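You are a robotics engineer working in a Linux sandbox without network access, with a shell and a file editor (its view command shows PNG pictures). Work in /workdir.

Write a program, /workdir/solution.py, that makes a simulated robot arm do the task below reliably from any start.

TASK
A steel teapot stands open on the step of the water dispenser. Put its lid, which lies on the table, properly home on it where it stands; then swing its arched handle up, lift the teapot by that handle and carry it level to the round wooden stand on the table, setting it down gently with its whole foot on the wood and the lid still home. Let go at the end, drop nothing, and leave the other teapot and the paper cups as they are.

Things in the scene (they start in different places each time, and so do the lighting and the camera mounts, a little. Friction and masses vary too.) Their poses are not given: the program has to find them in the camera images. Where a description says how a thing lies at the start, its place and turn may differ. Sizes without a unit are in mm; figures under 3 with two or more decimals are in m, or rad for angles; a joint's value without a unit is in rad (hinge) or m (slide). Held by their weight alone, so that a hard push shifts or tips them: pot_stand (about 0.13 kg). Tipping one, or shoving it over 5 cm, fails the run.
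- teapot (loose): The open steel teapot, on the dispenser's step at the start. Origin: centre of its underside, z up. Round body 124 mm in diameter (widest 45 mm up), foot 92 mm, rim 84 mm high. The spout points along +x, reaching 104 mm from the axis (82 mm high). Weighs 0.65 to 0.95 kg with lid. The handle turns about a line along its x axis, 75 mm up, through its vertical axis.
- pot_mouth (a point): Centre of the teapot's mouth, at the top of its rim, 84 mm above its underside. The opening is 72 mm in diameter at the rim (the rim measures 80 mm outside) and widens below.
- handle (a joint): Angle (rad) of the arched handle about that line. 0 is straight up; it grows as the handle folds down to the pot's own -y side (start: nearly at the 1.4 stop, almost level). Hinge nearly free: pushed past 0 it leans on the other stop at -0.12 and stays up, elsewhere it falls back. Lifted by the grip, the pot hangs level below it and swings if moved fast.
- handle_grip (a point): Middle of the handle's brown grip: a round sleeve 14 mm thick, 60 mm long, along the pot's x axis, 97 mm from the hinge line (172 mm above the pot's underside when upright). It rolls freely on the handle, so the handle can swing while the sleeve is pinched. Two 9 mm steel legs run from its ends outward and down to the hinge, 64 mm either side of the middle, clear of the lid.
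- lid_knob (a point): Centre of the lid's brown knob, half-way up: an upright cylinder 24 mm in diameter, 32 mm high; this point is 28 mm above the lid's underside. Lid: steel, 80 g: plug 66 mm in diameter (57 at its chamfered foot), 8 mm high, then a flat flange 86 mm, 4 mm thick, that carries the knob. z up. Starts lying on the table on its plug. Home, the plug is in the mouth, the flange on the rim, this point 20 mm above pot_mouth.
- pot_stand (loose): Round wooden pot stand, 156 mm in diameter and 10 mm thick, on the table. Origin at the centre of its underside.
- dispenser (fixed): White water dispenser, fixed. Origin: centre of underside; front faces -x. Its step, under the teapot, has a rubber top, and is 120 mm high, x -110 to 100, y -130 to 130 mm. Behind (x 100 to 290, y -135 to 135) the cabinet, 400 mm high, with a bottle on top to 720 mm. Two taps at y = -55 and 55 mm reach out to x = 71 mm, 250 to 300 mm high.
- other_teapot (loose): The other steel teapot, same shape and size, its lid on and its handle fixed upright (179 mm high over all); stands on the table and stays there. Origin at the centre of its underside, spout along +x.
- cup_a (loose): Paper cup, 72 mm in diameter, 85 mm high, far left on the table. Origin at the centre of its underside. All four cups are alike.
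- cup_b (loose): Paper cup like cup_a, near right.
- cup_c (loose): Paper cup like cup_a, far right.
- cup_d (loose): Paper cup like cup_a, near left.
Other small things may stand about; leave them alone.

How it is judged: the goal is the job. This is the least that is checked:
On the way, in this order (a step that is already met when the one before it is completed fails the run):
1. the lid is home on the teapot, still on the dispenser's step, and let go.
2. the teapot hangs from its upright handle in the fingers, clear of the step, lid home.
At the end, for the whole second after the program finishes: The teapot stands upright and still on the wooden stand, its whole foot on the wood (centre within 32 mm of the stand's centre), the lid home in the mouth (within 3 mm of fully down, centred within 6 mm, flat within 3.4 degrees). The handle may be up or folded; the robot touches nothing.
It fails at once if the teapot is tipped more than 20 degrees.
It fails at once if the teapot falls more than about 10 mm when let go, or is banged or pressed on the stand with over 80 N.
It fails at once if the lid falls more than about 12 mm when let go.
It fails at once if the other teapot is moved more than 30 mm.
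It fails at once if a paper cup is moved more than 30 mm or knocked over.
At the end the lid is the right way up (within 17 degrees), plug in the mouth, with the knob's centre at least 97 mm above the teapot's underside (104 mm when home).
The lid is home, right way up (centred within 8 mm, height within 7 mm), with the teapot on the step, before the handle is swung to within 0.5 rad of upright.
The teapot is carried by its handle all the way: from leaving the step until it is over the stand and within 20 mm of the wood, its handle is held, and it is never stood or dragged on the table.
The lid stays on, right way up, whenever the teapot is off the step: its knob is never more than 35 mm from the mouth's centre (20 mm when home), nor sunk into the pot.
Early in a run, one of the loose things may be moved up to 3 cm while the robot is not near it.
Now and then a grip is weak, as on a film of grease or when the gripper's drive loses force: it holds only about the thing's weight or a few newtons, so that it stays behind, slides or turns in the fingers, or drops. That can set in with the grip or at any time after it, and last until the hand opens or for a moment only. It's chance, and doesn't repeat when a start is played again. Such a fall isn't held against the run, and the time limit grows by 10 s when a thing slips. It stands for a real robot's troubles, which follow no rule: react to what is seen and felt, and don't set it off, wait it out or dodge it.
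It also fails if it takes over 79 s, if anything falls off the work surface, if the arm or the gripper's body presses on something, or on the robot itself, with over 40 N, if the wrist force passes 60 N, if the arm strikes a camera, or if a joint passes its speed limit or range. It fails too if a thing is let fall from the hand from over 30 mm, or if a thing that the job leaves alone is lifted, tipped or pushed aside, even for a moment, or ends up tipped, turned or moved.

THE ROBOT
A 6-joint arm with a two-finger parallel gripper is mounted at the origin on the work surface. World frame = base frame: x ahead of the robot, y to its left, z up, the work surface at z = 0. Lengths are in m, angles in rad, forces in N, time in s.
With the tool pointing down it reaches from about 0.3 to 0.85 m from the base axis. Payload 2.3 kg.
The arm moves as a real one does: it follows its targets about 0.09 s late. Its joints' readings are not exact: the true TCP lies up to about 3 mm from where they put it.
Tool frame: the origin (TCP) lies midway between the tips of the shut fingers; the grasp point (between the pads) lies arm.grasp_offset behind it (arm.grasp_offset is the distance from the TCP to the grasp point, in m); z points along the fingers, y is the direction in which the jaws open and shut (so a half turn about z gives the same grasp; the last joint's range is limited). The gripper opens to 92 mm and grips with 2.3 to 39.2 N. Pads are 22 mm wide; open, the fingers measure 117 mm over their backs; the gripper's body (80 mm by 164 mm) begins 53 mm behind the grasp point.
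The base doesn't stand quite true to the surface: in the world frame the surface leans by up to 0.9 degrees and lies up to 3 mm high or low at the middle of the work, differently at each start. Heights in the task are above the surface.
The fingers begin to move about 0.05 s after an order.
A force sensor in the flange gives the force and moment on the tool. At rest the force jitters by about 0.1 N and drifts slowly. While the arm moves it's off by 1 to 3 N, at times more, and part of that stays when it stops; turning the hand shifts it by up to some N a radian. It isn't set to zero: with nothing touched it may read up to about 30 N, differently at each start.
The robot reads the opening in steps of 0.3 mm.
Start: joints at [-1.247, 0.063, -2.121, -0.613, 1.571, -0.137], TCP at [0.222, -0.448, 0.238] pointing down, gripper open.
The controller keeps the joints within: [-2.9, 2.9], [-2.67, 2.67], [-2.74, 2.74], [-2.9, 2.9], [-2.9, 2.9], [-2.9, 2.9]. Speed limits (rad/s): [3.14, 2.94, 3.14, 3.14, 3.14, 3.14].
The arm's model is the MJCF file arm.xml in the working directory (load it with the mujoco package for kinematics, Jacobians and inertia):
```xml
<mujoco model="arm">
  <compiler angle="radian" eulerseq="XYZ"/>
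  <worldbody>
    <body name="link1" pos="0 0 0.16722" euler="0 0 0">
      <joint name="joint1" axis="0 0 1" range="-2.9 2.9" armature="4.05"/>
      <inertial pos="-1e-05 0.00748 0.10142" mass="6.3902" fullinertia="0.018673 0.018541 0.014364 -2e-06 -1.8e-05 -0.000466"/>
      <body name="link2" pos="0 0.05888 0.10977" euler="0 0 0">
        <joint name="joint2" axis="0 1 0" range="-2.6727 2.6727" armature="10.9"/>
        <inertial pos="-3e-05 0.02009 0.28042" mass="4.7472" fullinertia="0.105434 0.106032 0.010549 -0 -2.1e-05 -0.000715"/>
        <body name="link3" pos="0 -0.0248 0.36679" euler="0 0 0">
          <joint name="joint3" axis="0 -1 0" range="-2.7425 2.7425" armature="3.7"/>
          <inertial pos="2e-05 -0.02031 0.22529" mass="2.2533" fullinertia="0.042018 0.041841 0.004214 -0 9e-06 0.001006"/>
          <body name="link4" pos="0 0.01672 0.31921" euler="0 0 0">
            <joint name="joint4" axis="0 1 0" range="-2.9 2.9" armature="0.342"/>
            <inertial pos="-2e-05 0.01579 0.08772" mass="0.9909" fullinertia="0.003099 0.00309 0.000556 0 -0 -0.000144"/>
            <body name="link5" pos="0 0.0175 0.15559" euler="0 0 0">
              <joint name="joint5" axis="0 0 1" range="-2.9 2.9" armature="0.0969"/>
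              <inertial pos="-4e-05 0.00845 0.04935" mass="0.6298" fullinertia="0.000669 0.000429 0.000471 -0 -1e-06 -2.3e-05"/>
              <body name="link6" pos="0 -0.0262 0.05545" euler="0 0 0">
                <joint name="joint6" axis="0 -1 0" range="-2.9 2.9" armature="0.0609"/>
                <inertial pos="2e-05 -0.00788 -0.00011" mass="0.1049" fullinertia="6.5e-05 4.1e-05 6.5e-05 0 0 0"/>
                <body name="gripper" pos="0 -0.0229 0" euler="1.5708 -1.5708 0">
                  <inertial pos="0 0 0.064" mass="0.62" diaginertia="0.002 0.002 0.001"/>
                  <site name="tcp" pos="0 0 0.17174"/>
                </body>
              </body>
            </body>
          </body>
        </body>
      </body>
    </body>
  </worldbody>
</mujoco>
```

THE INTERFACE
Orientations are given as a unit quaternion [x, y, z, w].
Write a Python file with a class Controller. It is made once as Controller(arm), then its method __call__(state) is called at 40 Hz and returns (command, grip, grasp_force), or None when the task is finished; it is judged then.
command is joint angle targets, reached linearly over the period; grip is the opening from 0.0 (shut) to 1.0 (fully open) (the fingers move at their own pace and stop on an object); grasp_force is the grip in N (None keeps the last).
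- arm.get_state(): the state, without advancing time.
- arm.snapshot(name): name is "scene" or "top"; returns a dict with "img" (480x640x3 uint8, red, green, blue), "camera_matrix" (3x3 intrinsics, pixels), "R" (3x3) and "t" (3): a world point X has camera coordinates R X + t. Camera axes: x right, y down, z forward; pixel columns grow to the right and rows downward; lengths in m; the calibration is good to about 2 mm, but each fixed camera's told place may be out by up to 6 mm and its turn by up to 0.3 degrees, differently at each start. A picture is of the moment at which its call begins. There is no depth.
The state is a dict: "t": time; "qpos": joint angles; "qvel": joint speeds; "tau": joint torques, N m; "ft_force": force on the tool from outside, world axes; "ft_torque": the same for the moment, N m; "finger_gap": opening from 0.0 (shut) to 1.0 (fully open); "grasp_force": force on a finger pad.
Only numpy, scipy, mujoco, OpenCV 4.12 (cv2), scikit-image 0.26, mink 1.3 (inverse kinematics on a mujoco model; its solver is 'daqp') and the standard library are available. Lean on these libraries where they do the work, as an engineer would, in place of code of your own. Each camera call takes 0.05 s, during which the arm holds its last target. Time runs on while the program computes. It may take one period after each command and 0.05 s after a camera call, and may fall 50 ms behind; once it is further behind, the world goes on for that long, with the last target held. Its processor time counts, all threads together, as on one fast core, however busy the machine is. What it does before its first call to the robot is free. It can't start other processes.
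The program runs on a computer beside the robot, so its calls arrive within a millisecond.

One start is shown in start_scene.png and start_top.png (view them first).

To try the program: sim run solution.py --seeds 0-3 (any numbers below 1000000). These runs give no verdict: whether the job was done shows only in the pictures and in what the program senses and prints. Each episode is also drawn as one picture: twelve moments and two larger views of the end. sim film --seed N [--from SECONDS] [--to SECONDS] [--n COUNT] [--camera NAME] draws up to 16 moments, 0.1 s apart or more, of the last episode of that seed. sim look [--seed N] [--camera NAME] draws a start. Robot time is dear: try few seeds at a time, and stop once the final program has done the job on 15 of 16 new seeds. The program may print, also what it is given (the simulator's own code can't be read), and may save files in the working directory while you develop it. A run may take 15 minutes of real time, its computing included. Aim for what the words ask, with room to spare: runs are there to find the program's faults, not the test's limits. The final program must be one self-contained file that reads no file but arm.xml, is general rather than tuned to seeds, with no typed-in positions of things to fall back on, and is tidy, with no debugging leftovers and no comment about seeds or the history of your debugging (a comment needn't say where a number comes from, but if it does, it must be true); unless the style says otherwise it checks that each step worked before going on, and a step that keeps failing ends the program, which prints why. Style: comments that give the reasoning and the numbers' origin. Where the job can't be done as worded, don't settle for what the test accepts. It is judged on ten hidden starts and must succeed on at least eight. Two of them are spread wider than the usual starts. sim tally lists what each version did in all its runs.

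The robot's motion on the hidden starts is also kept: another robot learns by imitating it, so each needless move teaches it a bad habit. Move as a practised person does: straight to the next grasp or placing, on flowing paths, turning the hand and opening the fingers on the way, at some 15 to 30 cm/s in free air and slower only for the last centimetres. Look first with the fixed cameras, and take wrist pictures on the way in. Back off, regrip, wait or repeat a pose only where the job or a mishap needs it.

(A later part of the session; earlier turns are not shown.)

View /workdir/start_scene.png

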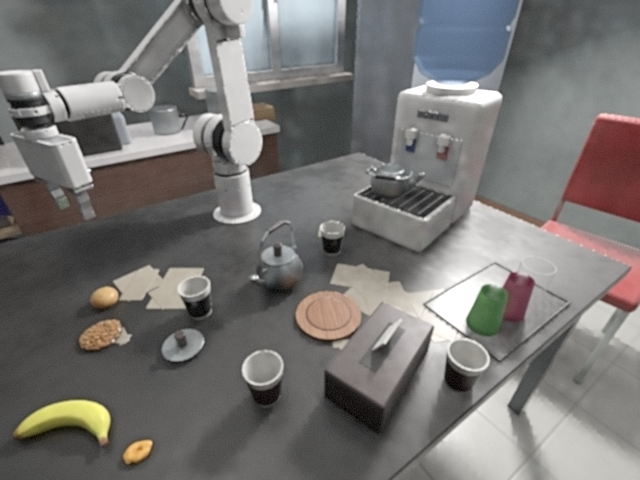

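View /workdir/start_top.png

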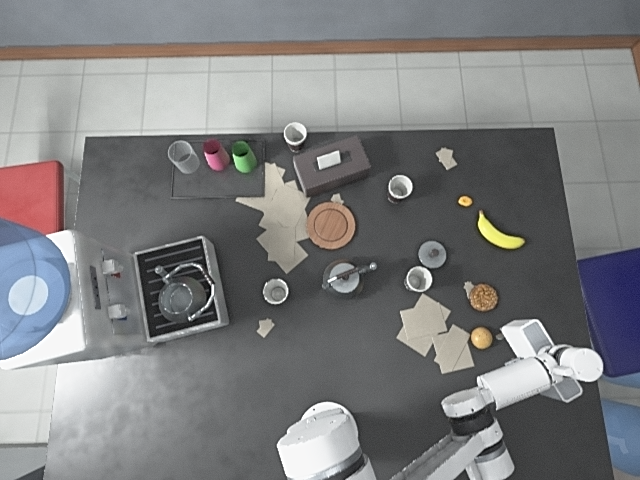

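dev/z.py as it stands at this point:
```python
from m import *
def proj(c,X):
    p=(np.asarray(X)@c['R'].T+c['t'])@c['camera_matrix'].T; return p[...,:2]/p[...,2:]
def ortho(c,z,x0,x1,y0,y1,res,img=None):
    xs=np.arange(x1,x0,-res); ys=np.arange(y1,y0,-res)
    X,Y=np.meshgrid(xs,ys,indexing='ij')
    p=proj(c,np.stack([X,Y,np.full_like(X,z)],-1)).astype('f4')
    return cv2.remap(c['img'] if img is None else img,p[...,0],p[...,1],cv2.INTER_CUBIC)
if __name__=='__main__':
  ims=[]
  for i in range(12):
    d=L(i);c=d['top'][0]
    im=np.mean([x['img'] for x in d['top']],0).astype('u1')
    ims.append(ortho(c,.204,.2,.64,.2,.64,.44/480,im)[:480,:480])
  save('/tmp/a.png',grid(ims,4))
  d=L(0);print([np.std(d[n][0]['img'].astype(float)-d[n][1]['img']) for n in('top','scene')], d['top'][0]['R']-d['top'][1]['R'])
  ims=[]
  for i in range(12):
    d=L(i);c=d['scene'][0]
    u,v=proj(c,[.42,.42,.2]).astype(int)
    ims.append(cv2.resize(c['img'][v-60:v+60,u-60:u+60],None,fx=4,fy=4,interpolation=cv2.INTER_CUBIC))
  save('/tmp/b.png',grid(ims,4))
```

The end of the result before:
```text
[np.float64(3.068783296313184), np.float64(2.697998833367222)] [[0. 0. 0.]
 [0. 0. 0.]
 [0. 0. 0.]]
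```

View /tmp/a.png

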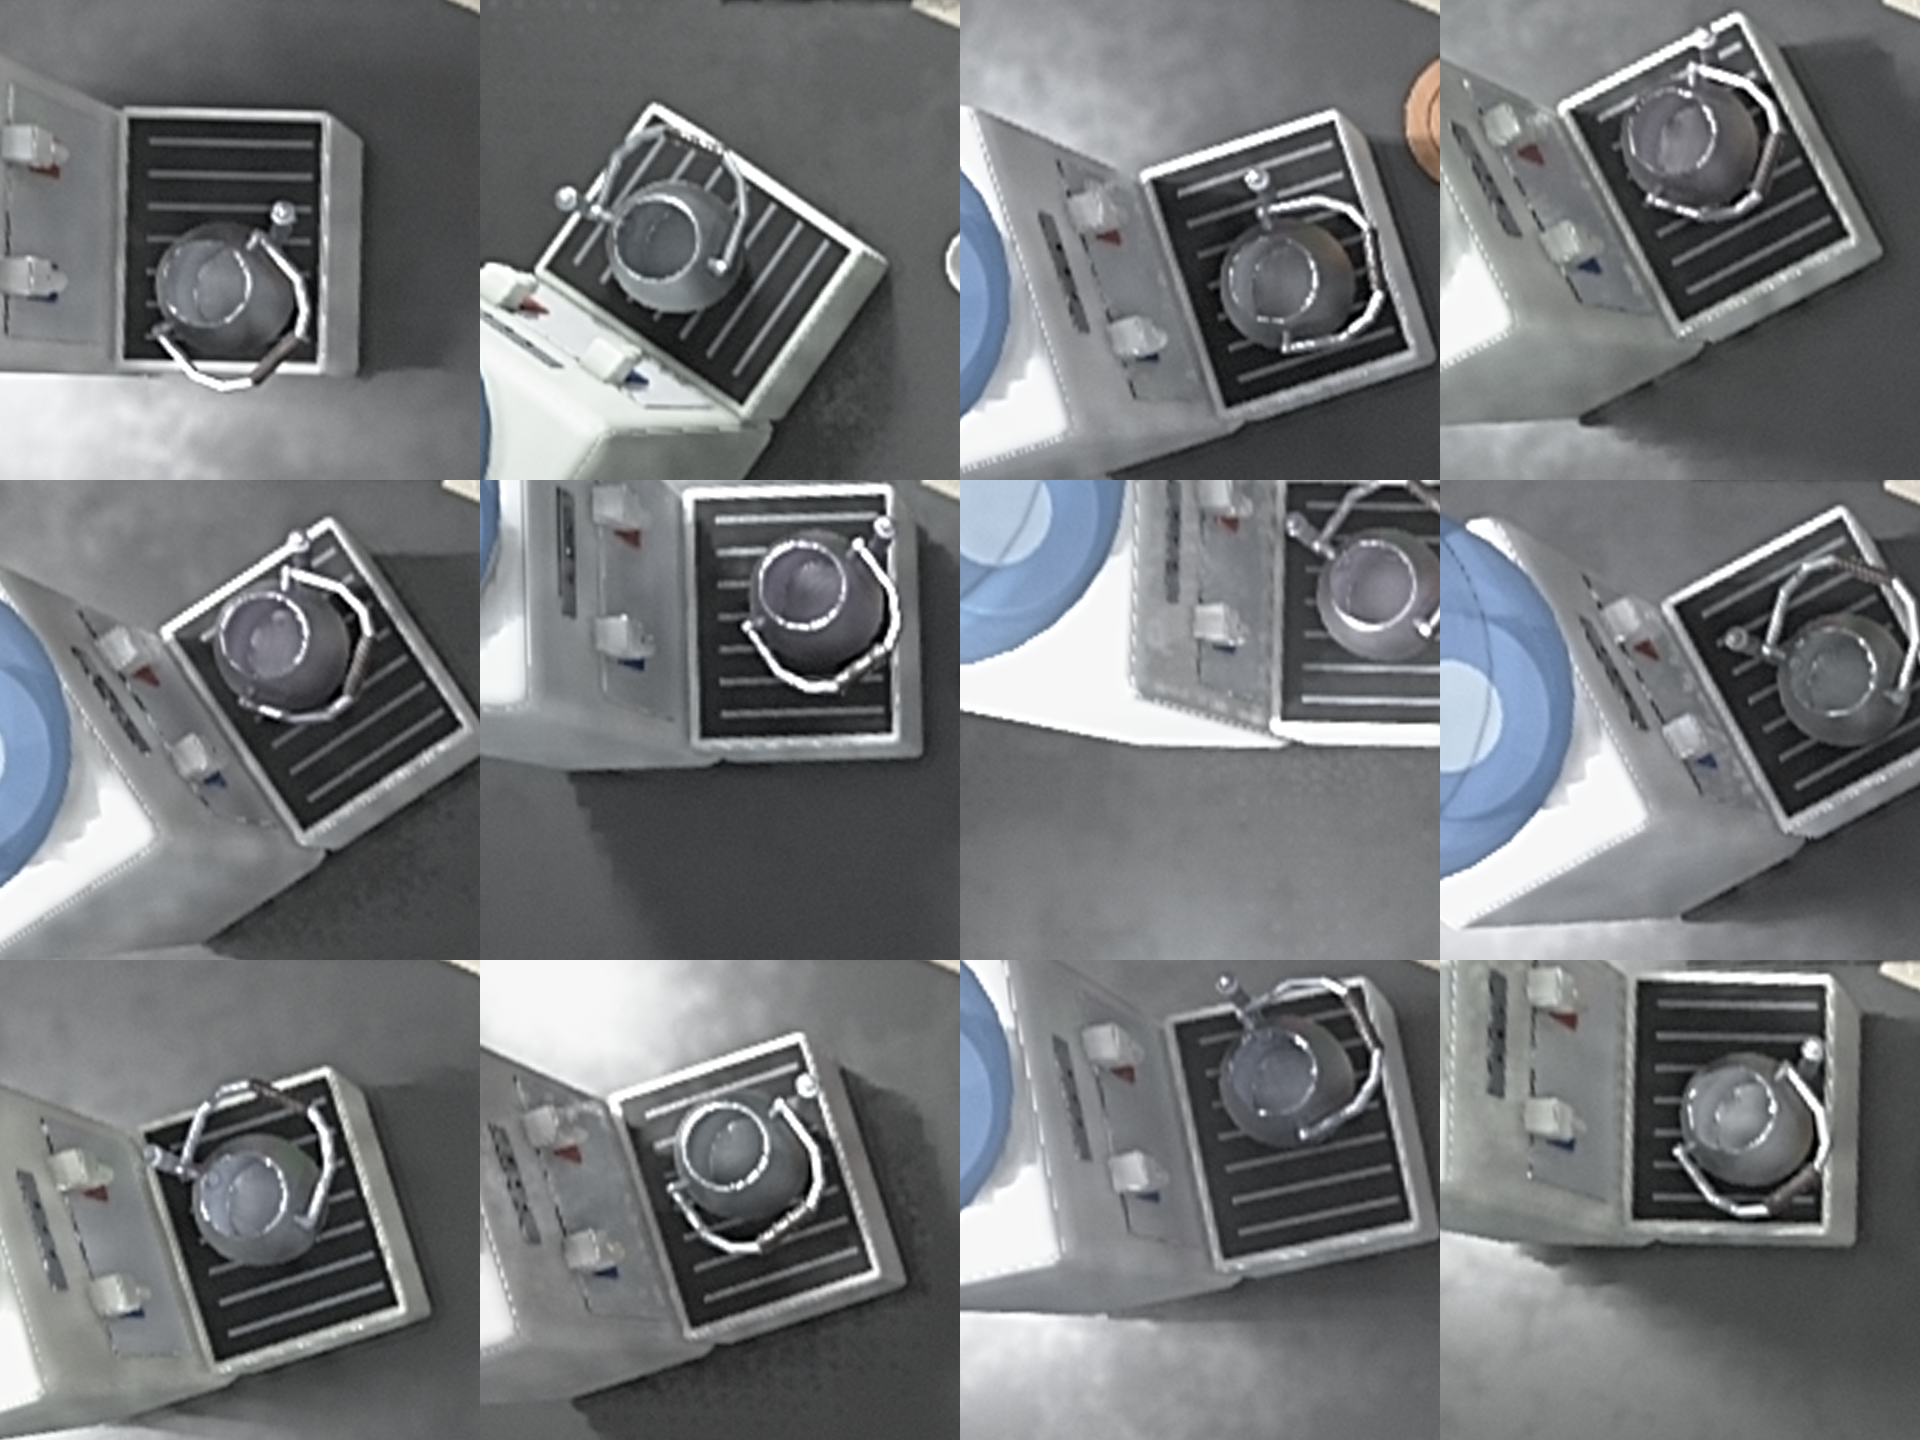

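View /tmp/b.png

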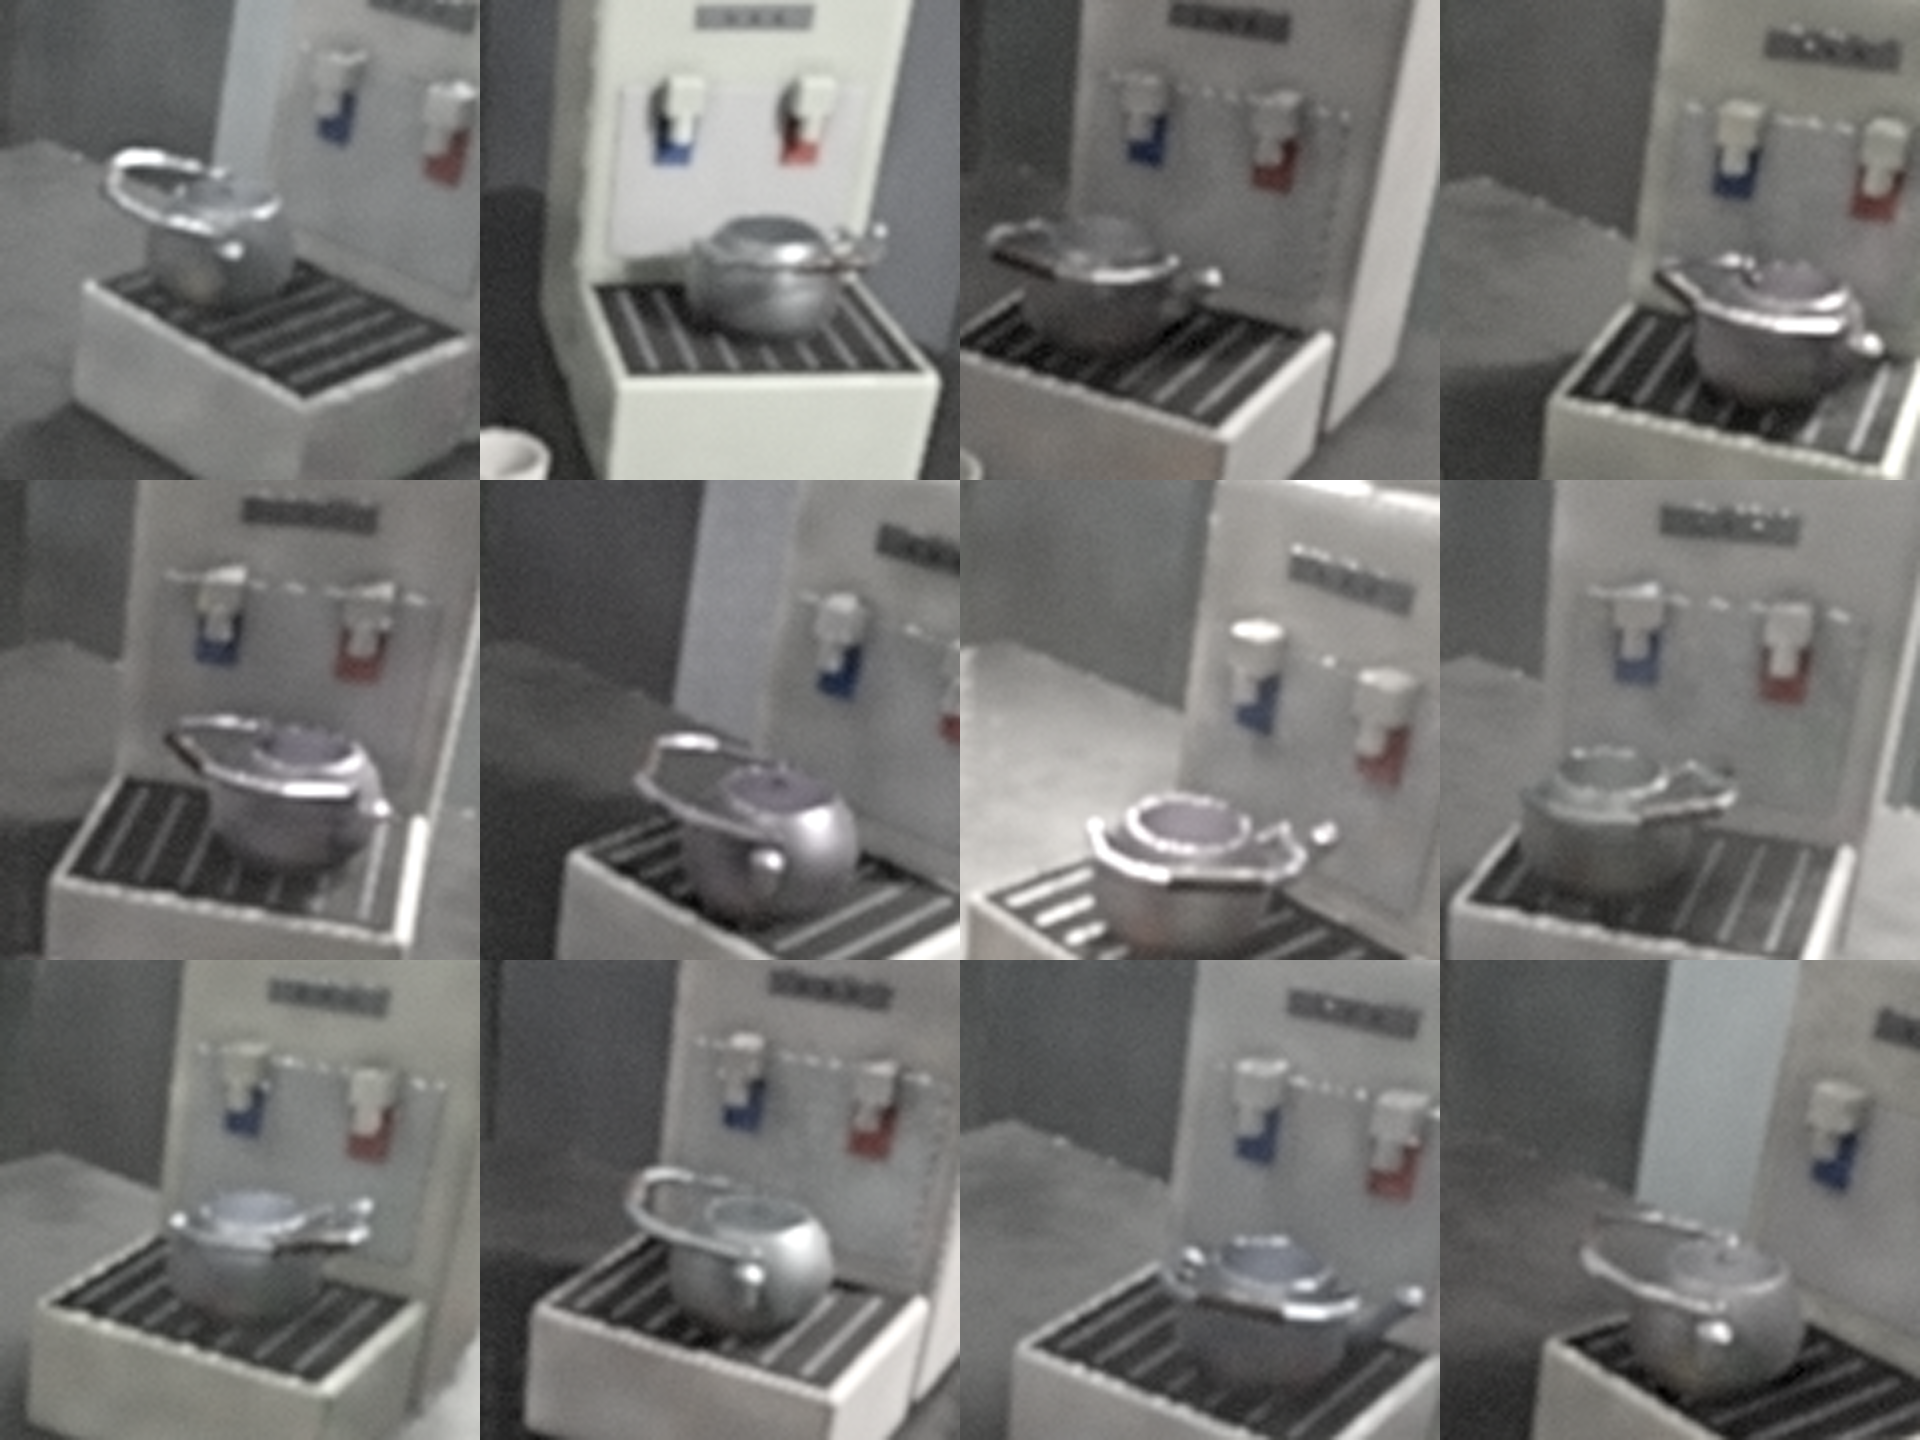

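```bash
cd /workdir/dev; cat > z2.py <<'E'
from z import *
ims=[]
for i in [0,1,5,6,7,10,13,16]:
    d=L(i)
    ims.append(ortho(d['top'][0],.012,.35,.8,-.4,.45,.0009))
save('/tmp/a.png',grid(ims,2))
ims=[]
for i in [0,1,5]:
    d=L(i)
    ims.append(cv2.resize(d['scene'][0]['img'][40:240,0:160],None,fx=4,fy=4,interpolation=cv2.INTER_CUBIC))
for i in [0,1,5]:
    d=L(i)
    ims.append(cv2.resize(d['top'][0]['img'][280:480,450:610],None,fx=4,fy=4,interpolation=cv2.INTER_CUBIC))
save('/tmp/b.png',grid(ims,3))
E
python z2.py
```

View /tmp/a.png

View /tmp/b.png

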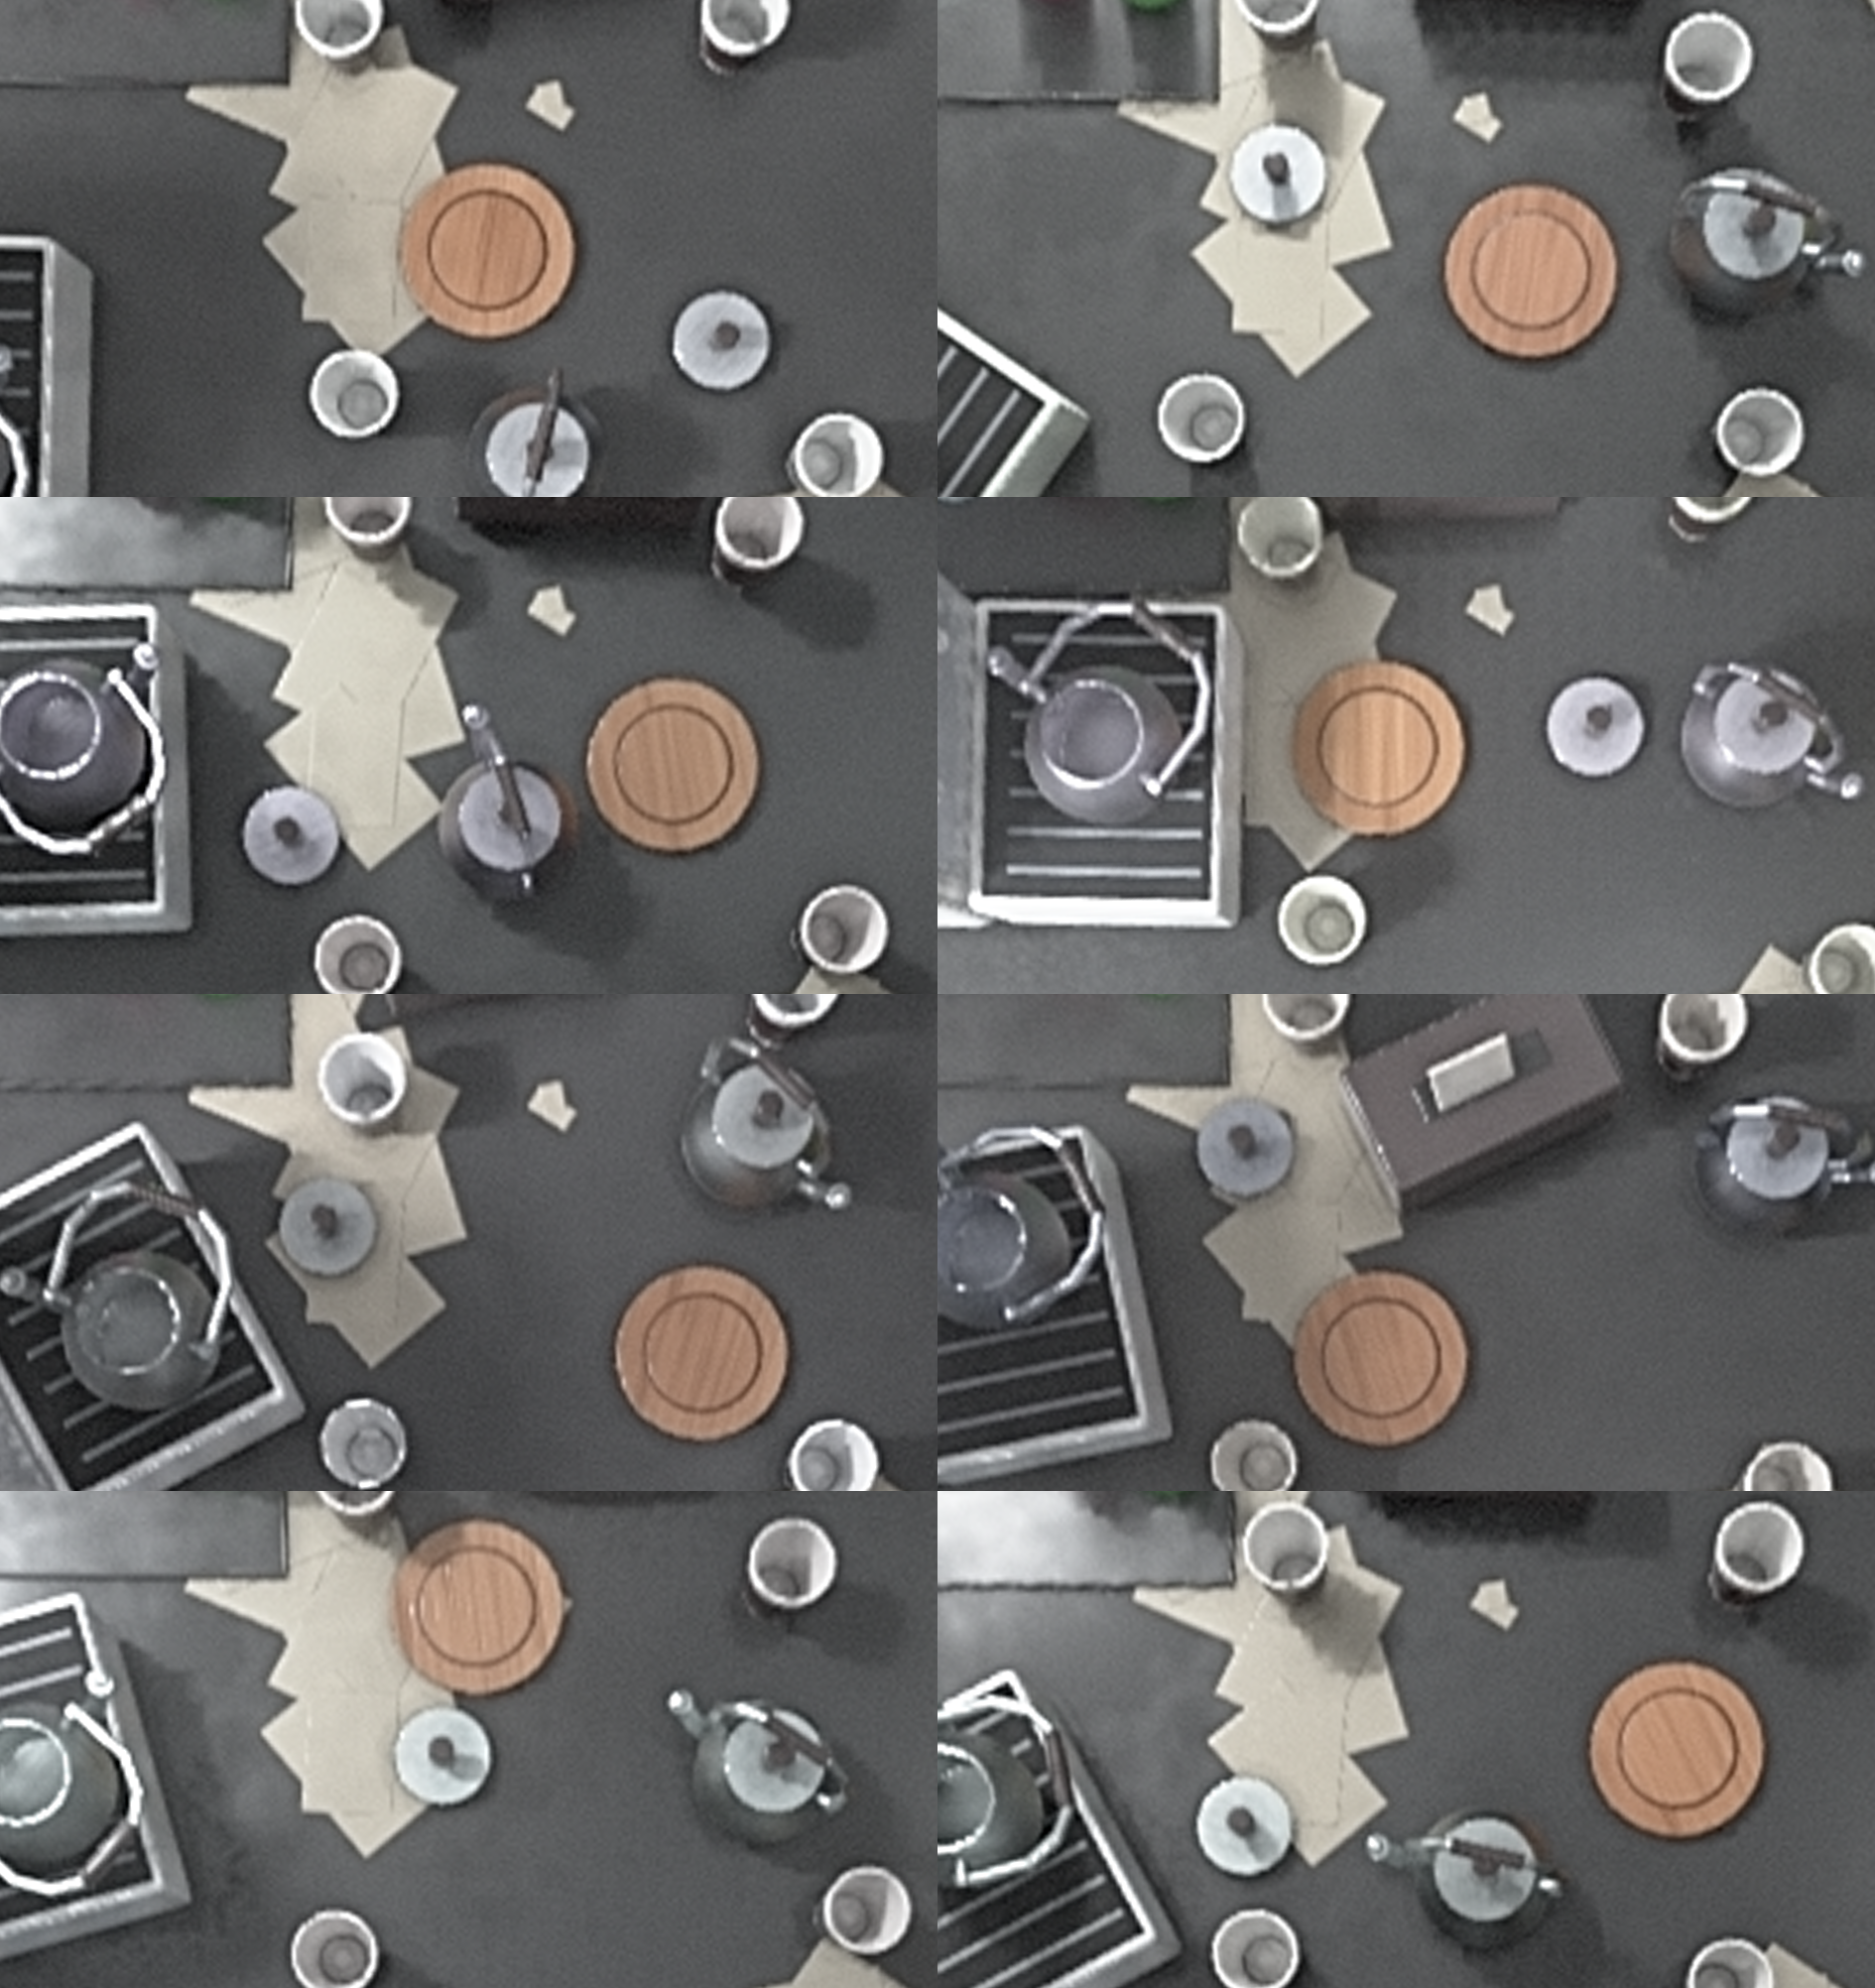

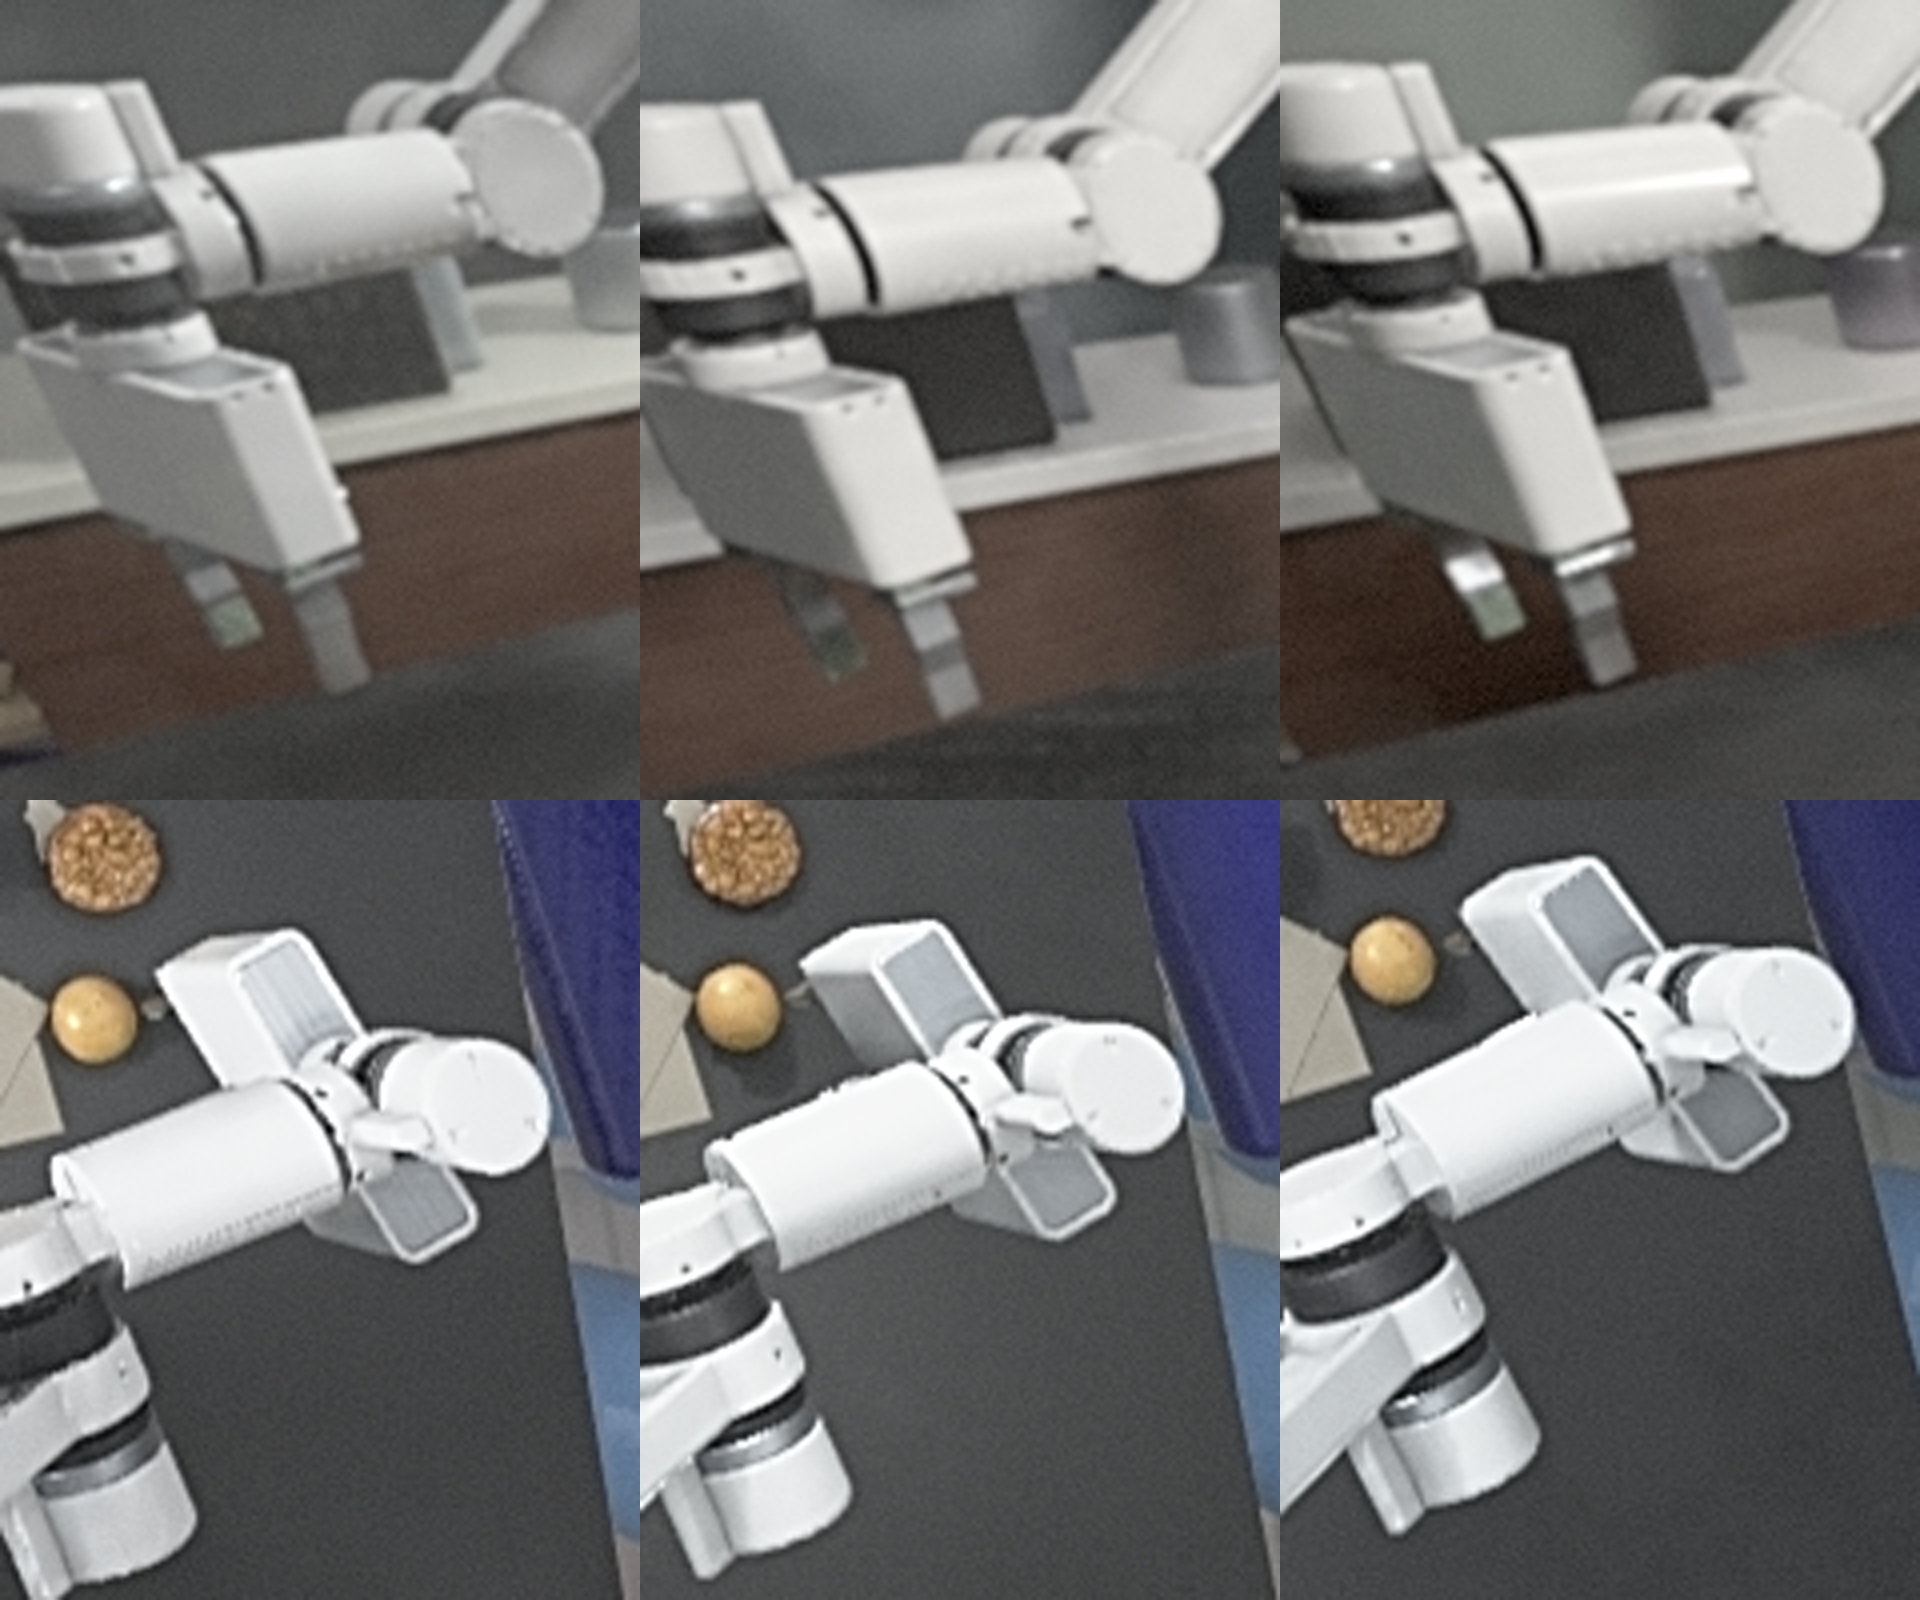

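```bash
cd /workdir/dev; cat > p0.py <<'E'
import numpy as np, cv2, itertools
from skimage.feature import peak_local_max
cv2.setNumThreads(1)
class View:
    def __init__(s, shot):
        s.K=shot['camera_matrix']; s.R=shot['R']; s.t=shot['t']; s.raw=shot['img']
        s.rgb=cv2.GaussianBlur(shot['img'].astype('f4'),(0,0),0.6)
        s.grey=cv2.cvtColor(s.rgb,cv2.COLOR_RGB2GRAY)
    @property
    def eye(s): return -s.R.T@s.t
    def project(s,X):
        p=np.asarray(X)@(s.K@s.R).T+s.K@s.t
        return p[...,:2]/p[...,2:]
    def plan(s,img,z,x0,y0,nx,ny,res):
        # rows: x, cols: y
        P=s.K@np.c_[s.R,s.t]
        H=P@np.array([[0,res,x0],[res,0,y0],[0,0,z],[0,0,1]])
        return cv2.warpPerspective(img,H,(ny,nx),flags=cv2.INTER_LINEAR|cv2.WARP_INVERSE_MAP,borderMode=cv2.BORDER_REPLICATE)
E
cat > t1.py <<'E'
from z import *
from p0 import *
# mat rectangle: size and pose
def rect(hx,hy,n=25):
    u=np.linspace(-.9,.9,n);o=np.ones(n)
    P=np.vstack([np.c_[hx*o,hy*u],np.c_[-hx*o,hy*u],np.c_[hx*u,hy*o],np.c_[hx*u,-hy*o]])
    N=np.vstack([np.c_[o,0*o],np.c_[-o,0*o],np.c_[0*o,o],np.c_[0*o,-o]])
    return P,N
from scipy.optimize import minimize
def samp(im,p): return cv2.remap(im,p.astype('f4').reshape(1,-1,2),None,cv2.INTER_LINEAR)[0]
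def sc(v,p):
    P,N=rect(p[3],p[4]);c,s=np.cos(p[2]),np.sin(p[2]);R=np.array([[c,-s],[s,c]])
    f=lambda Q:samp(v.grey,v.project(np.c_[Q@R.T+p[:2],np.full(len(Q),.12)]))
    d=f(P+N*.003)-f(P-N*.003)
    return np.mean(d/(abs(d)+60))
res=[]
for i in range(20):
    v=View(L(i)['top'][0])
    im=v.plan(v.grey,.12,0.1,-.8,170,320,.005)
    gx=cv2.Sobel(im,-1,0,1)/4;gy=cv2.Sobel(im,-1,1,0)/4;m=np.hypot(gx,gy)+40;gx/=m;gy/=m
    best=(-1,)
    for a in np.arange(0,np.pi,np.pi/36):
        P,N=rect(.095,.12,50);c,s=np.cos(a),np.sin(a);R=np.array([[c,-s],[s,c]]);P=P@R.T;N=N@R.T
        k=np.zeros((2,65,65),'f4');ij=np.round(P/.005).astype(int)+32
        for j in(0,1):np.add.at(k[j],(ij[:,0],ij[:,1]),N[:,j]/200)
        r=cv2.filter2D(gx,-1,k[0])+cv2.filter2D(gy,-1,k[1]);a_,b_=np.unravel_index(r.argmax(),r.shape)
        if r.max()>best[0]:best=(r.max(),.1+a_*.005,-.8+b_*.005,a)
    S=np.array([1,1,8,1,1])*.003;p0=np.r_[best[1:],.095,.12]
    o=minimize(lambda x:-sc(v,p0+x*S),np.zeros(5),method='Nelder-Mead',options=dict(initial_simplex=np.vstack([np.zeros(5),np.eye(5)])))
    p=p0+o.x*S;print(i,round(best[0],2),p.round(4),-o.fun);res.append(p)
np.save('mat.npy',res);print(np.mean(res,0))
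ims=[];ims2=[]
for i,p in enumerate(res):
    c,s=np.cos(p[2]),np.sin(p[2]);R=np.array([[c,-s],[s,c]])
    g=np.stack(np.meshgrid(np.arange(-.2,.2,.0005),np.arange(-.2,.2,.0005)),-1)@R.T+p[:2]
    v=View(L(i)['top'][0]);ims.append(cv2.remap(v.raw,v.project(np.dstack([g,np.full(g.shape[:2],.12)])).astype('f4'),None,cv2.INTER_CUBIC))
    v=View(L(i)['scene'][0]);ims2.append(cv2.remap(v.raw,v.project(np.dstack([g,np.full(g.shape[:2],.12)])).astype('f4'),None,cv2.INTER_CUBIC))
save('/tmp/a.png',np.hstack([np.median(ims,0),np.median(ims2,0)]).astype('u1'))
E
python t1.py
```

View /tmp/a.png

```text
0 0.73 [0.4311 0.4719 1.5469 0.0959 0.1203] 0.6476373076438904
1 0.68 [0.4122 0.4744 2.5299 0.0942 0.1188] 0.6364617347717285
2 0.6 [0.4079 0.3731 1.8882 0.0963 0.1197] 0.6180821657180786
3 0.63 [0.4987 0.4243 2.0512 0.0947 0.1192] 0.6429521441459656
4 0.66 [0.4713 0.3773 2.1585 0.0944 0.118 ] 0.6411261558532715
5 0.67 [0.5343 0.3816 1.5994 0.0944 0.1186] 0.6147109866142273
6 0.63 [0.5441 0.2775 1.5524 0.0956 0.1182] 0.6063449382781982
7 0.69 [0.486  0.3224 2.0647 0.0948 0.1199] 0.6420355439186096
8 0.63 [0.4106 0.4215 1.8756 0.0949 0.1193] 0.633707582950592
9 0.58 [0.4448 0.4271 1.8856 0.0945 0.1182] 0.6107496023178101
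10 0.59 [0.5047 0.362  1.7699 0.0958 0.1188] 0.5450999140739441
11 0.65 [0.5292 0.4045 1.544  0.094  0.1186] 0.5931656360626221
12 0.72 [0.5236 0.4291 1.7595 0.0941 0.1187] 0.6775722503662109
13 0.68 [0.5235 0.4095 1.8483 0.095  0.119 ] 0.6037733554840088
14 0.68 [0.4761 0.2716 1.817  0.094  0.119 ] 0.6157039403915405
15 0.64 [0.3858 0.4436 1.5743 0.0955 0.1202] 0.5607017278671265
16 0.58 [0.4487 0.3787 2.0772 0.0939 0.1184] 0.6330206990242004
17 0.6 [0.5104 0.4641 1.8728 0.0958 0.12  ] 0.5876402854919434
18 0.63 [0.5198 0.4115 1.6989 0.0946 0.1195] 0.6359063982963562
19 0.62 [0.3754 0.4345 1.6173 0.0947 0.1191] 0.5823884010314941
[0.47192452 0.39800858 1.83658734 0.09485068 0.11907158]
```

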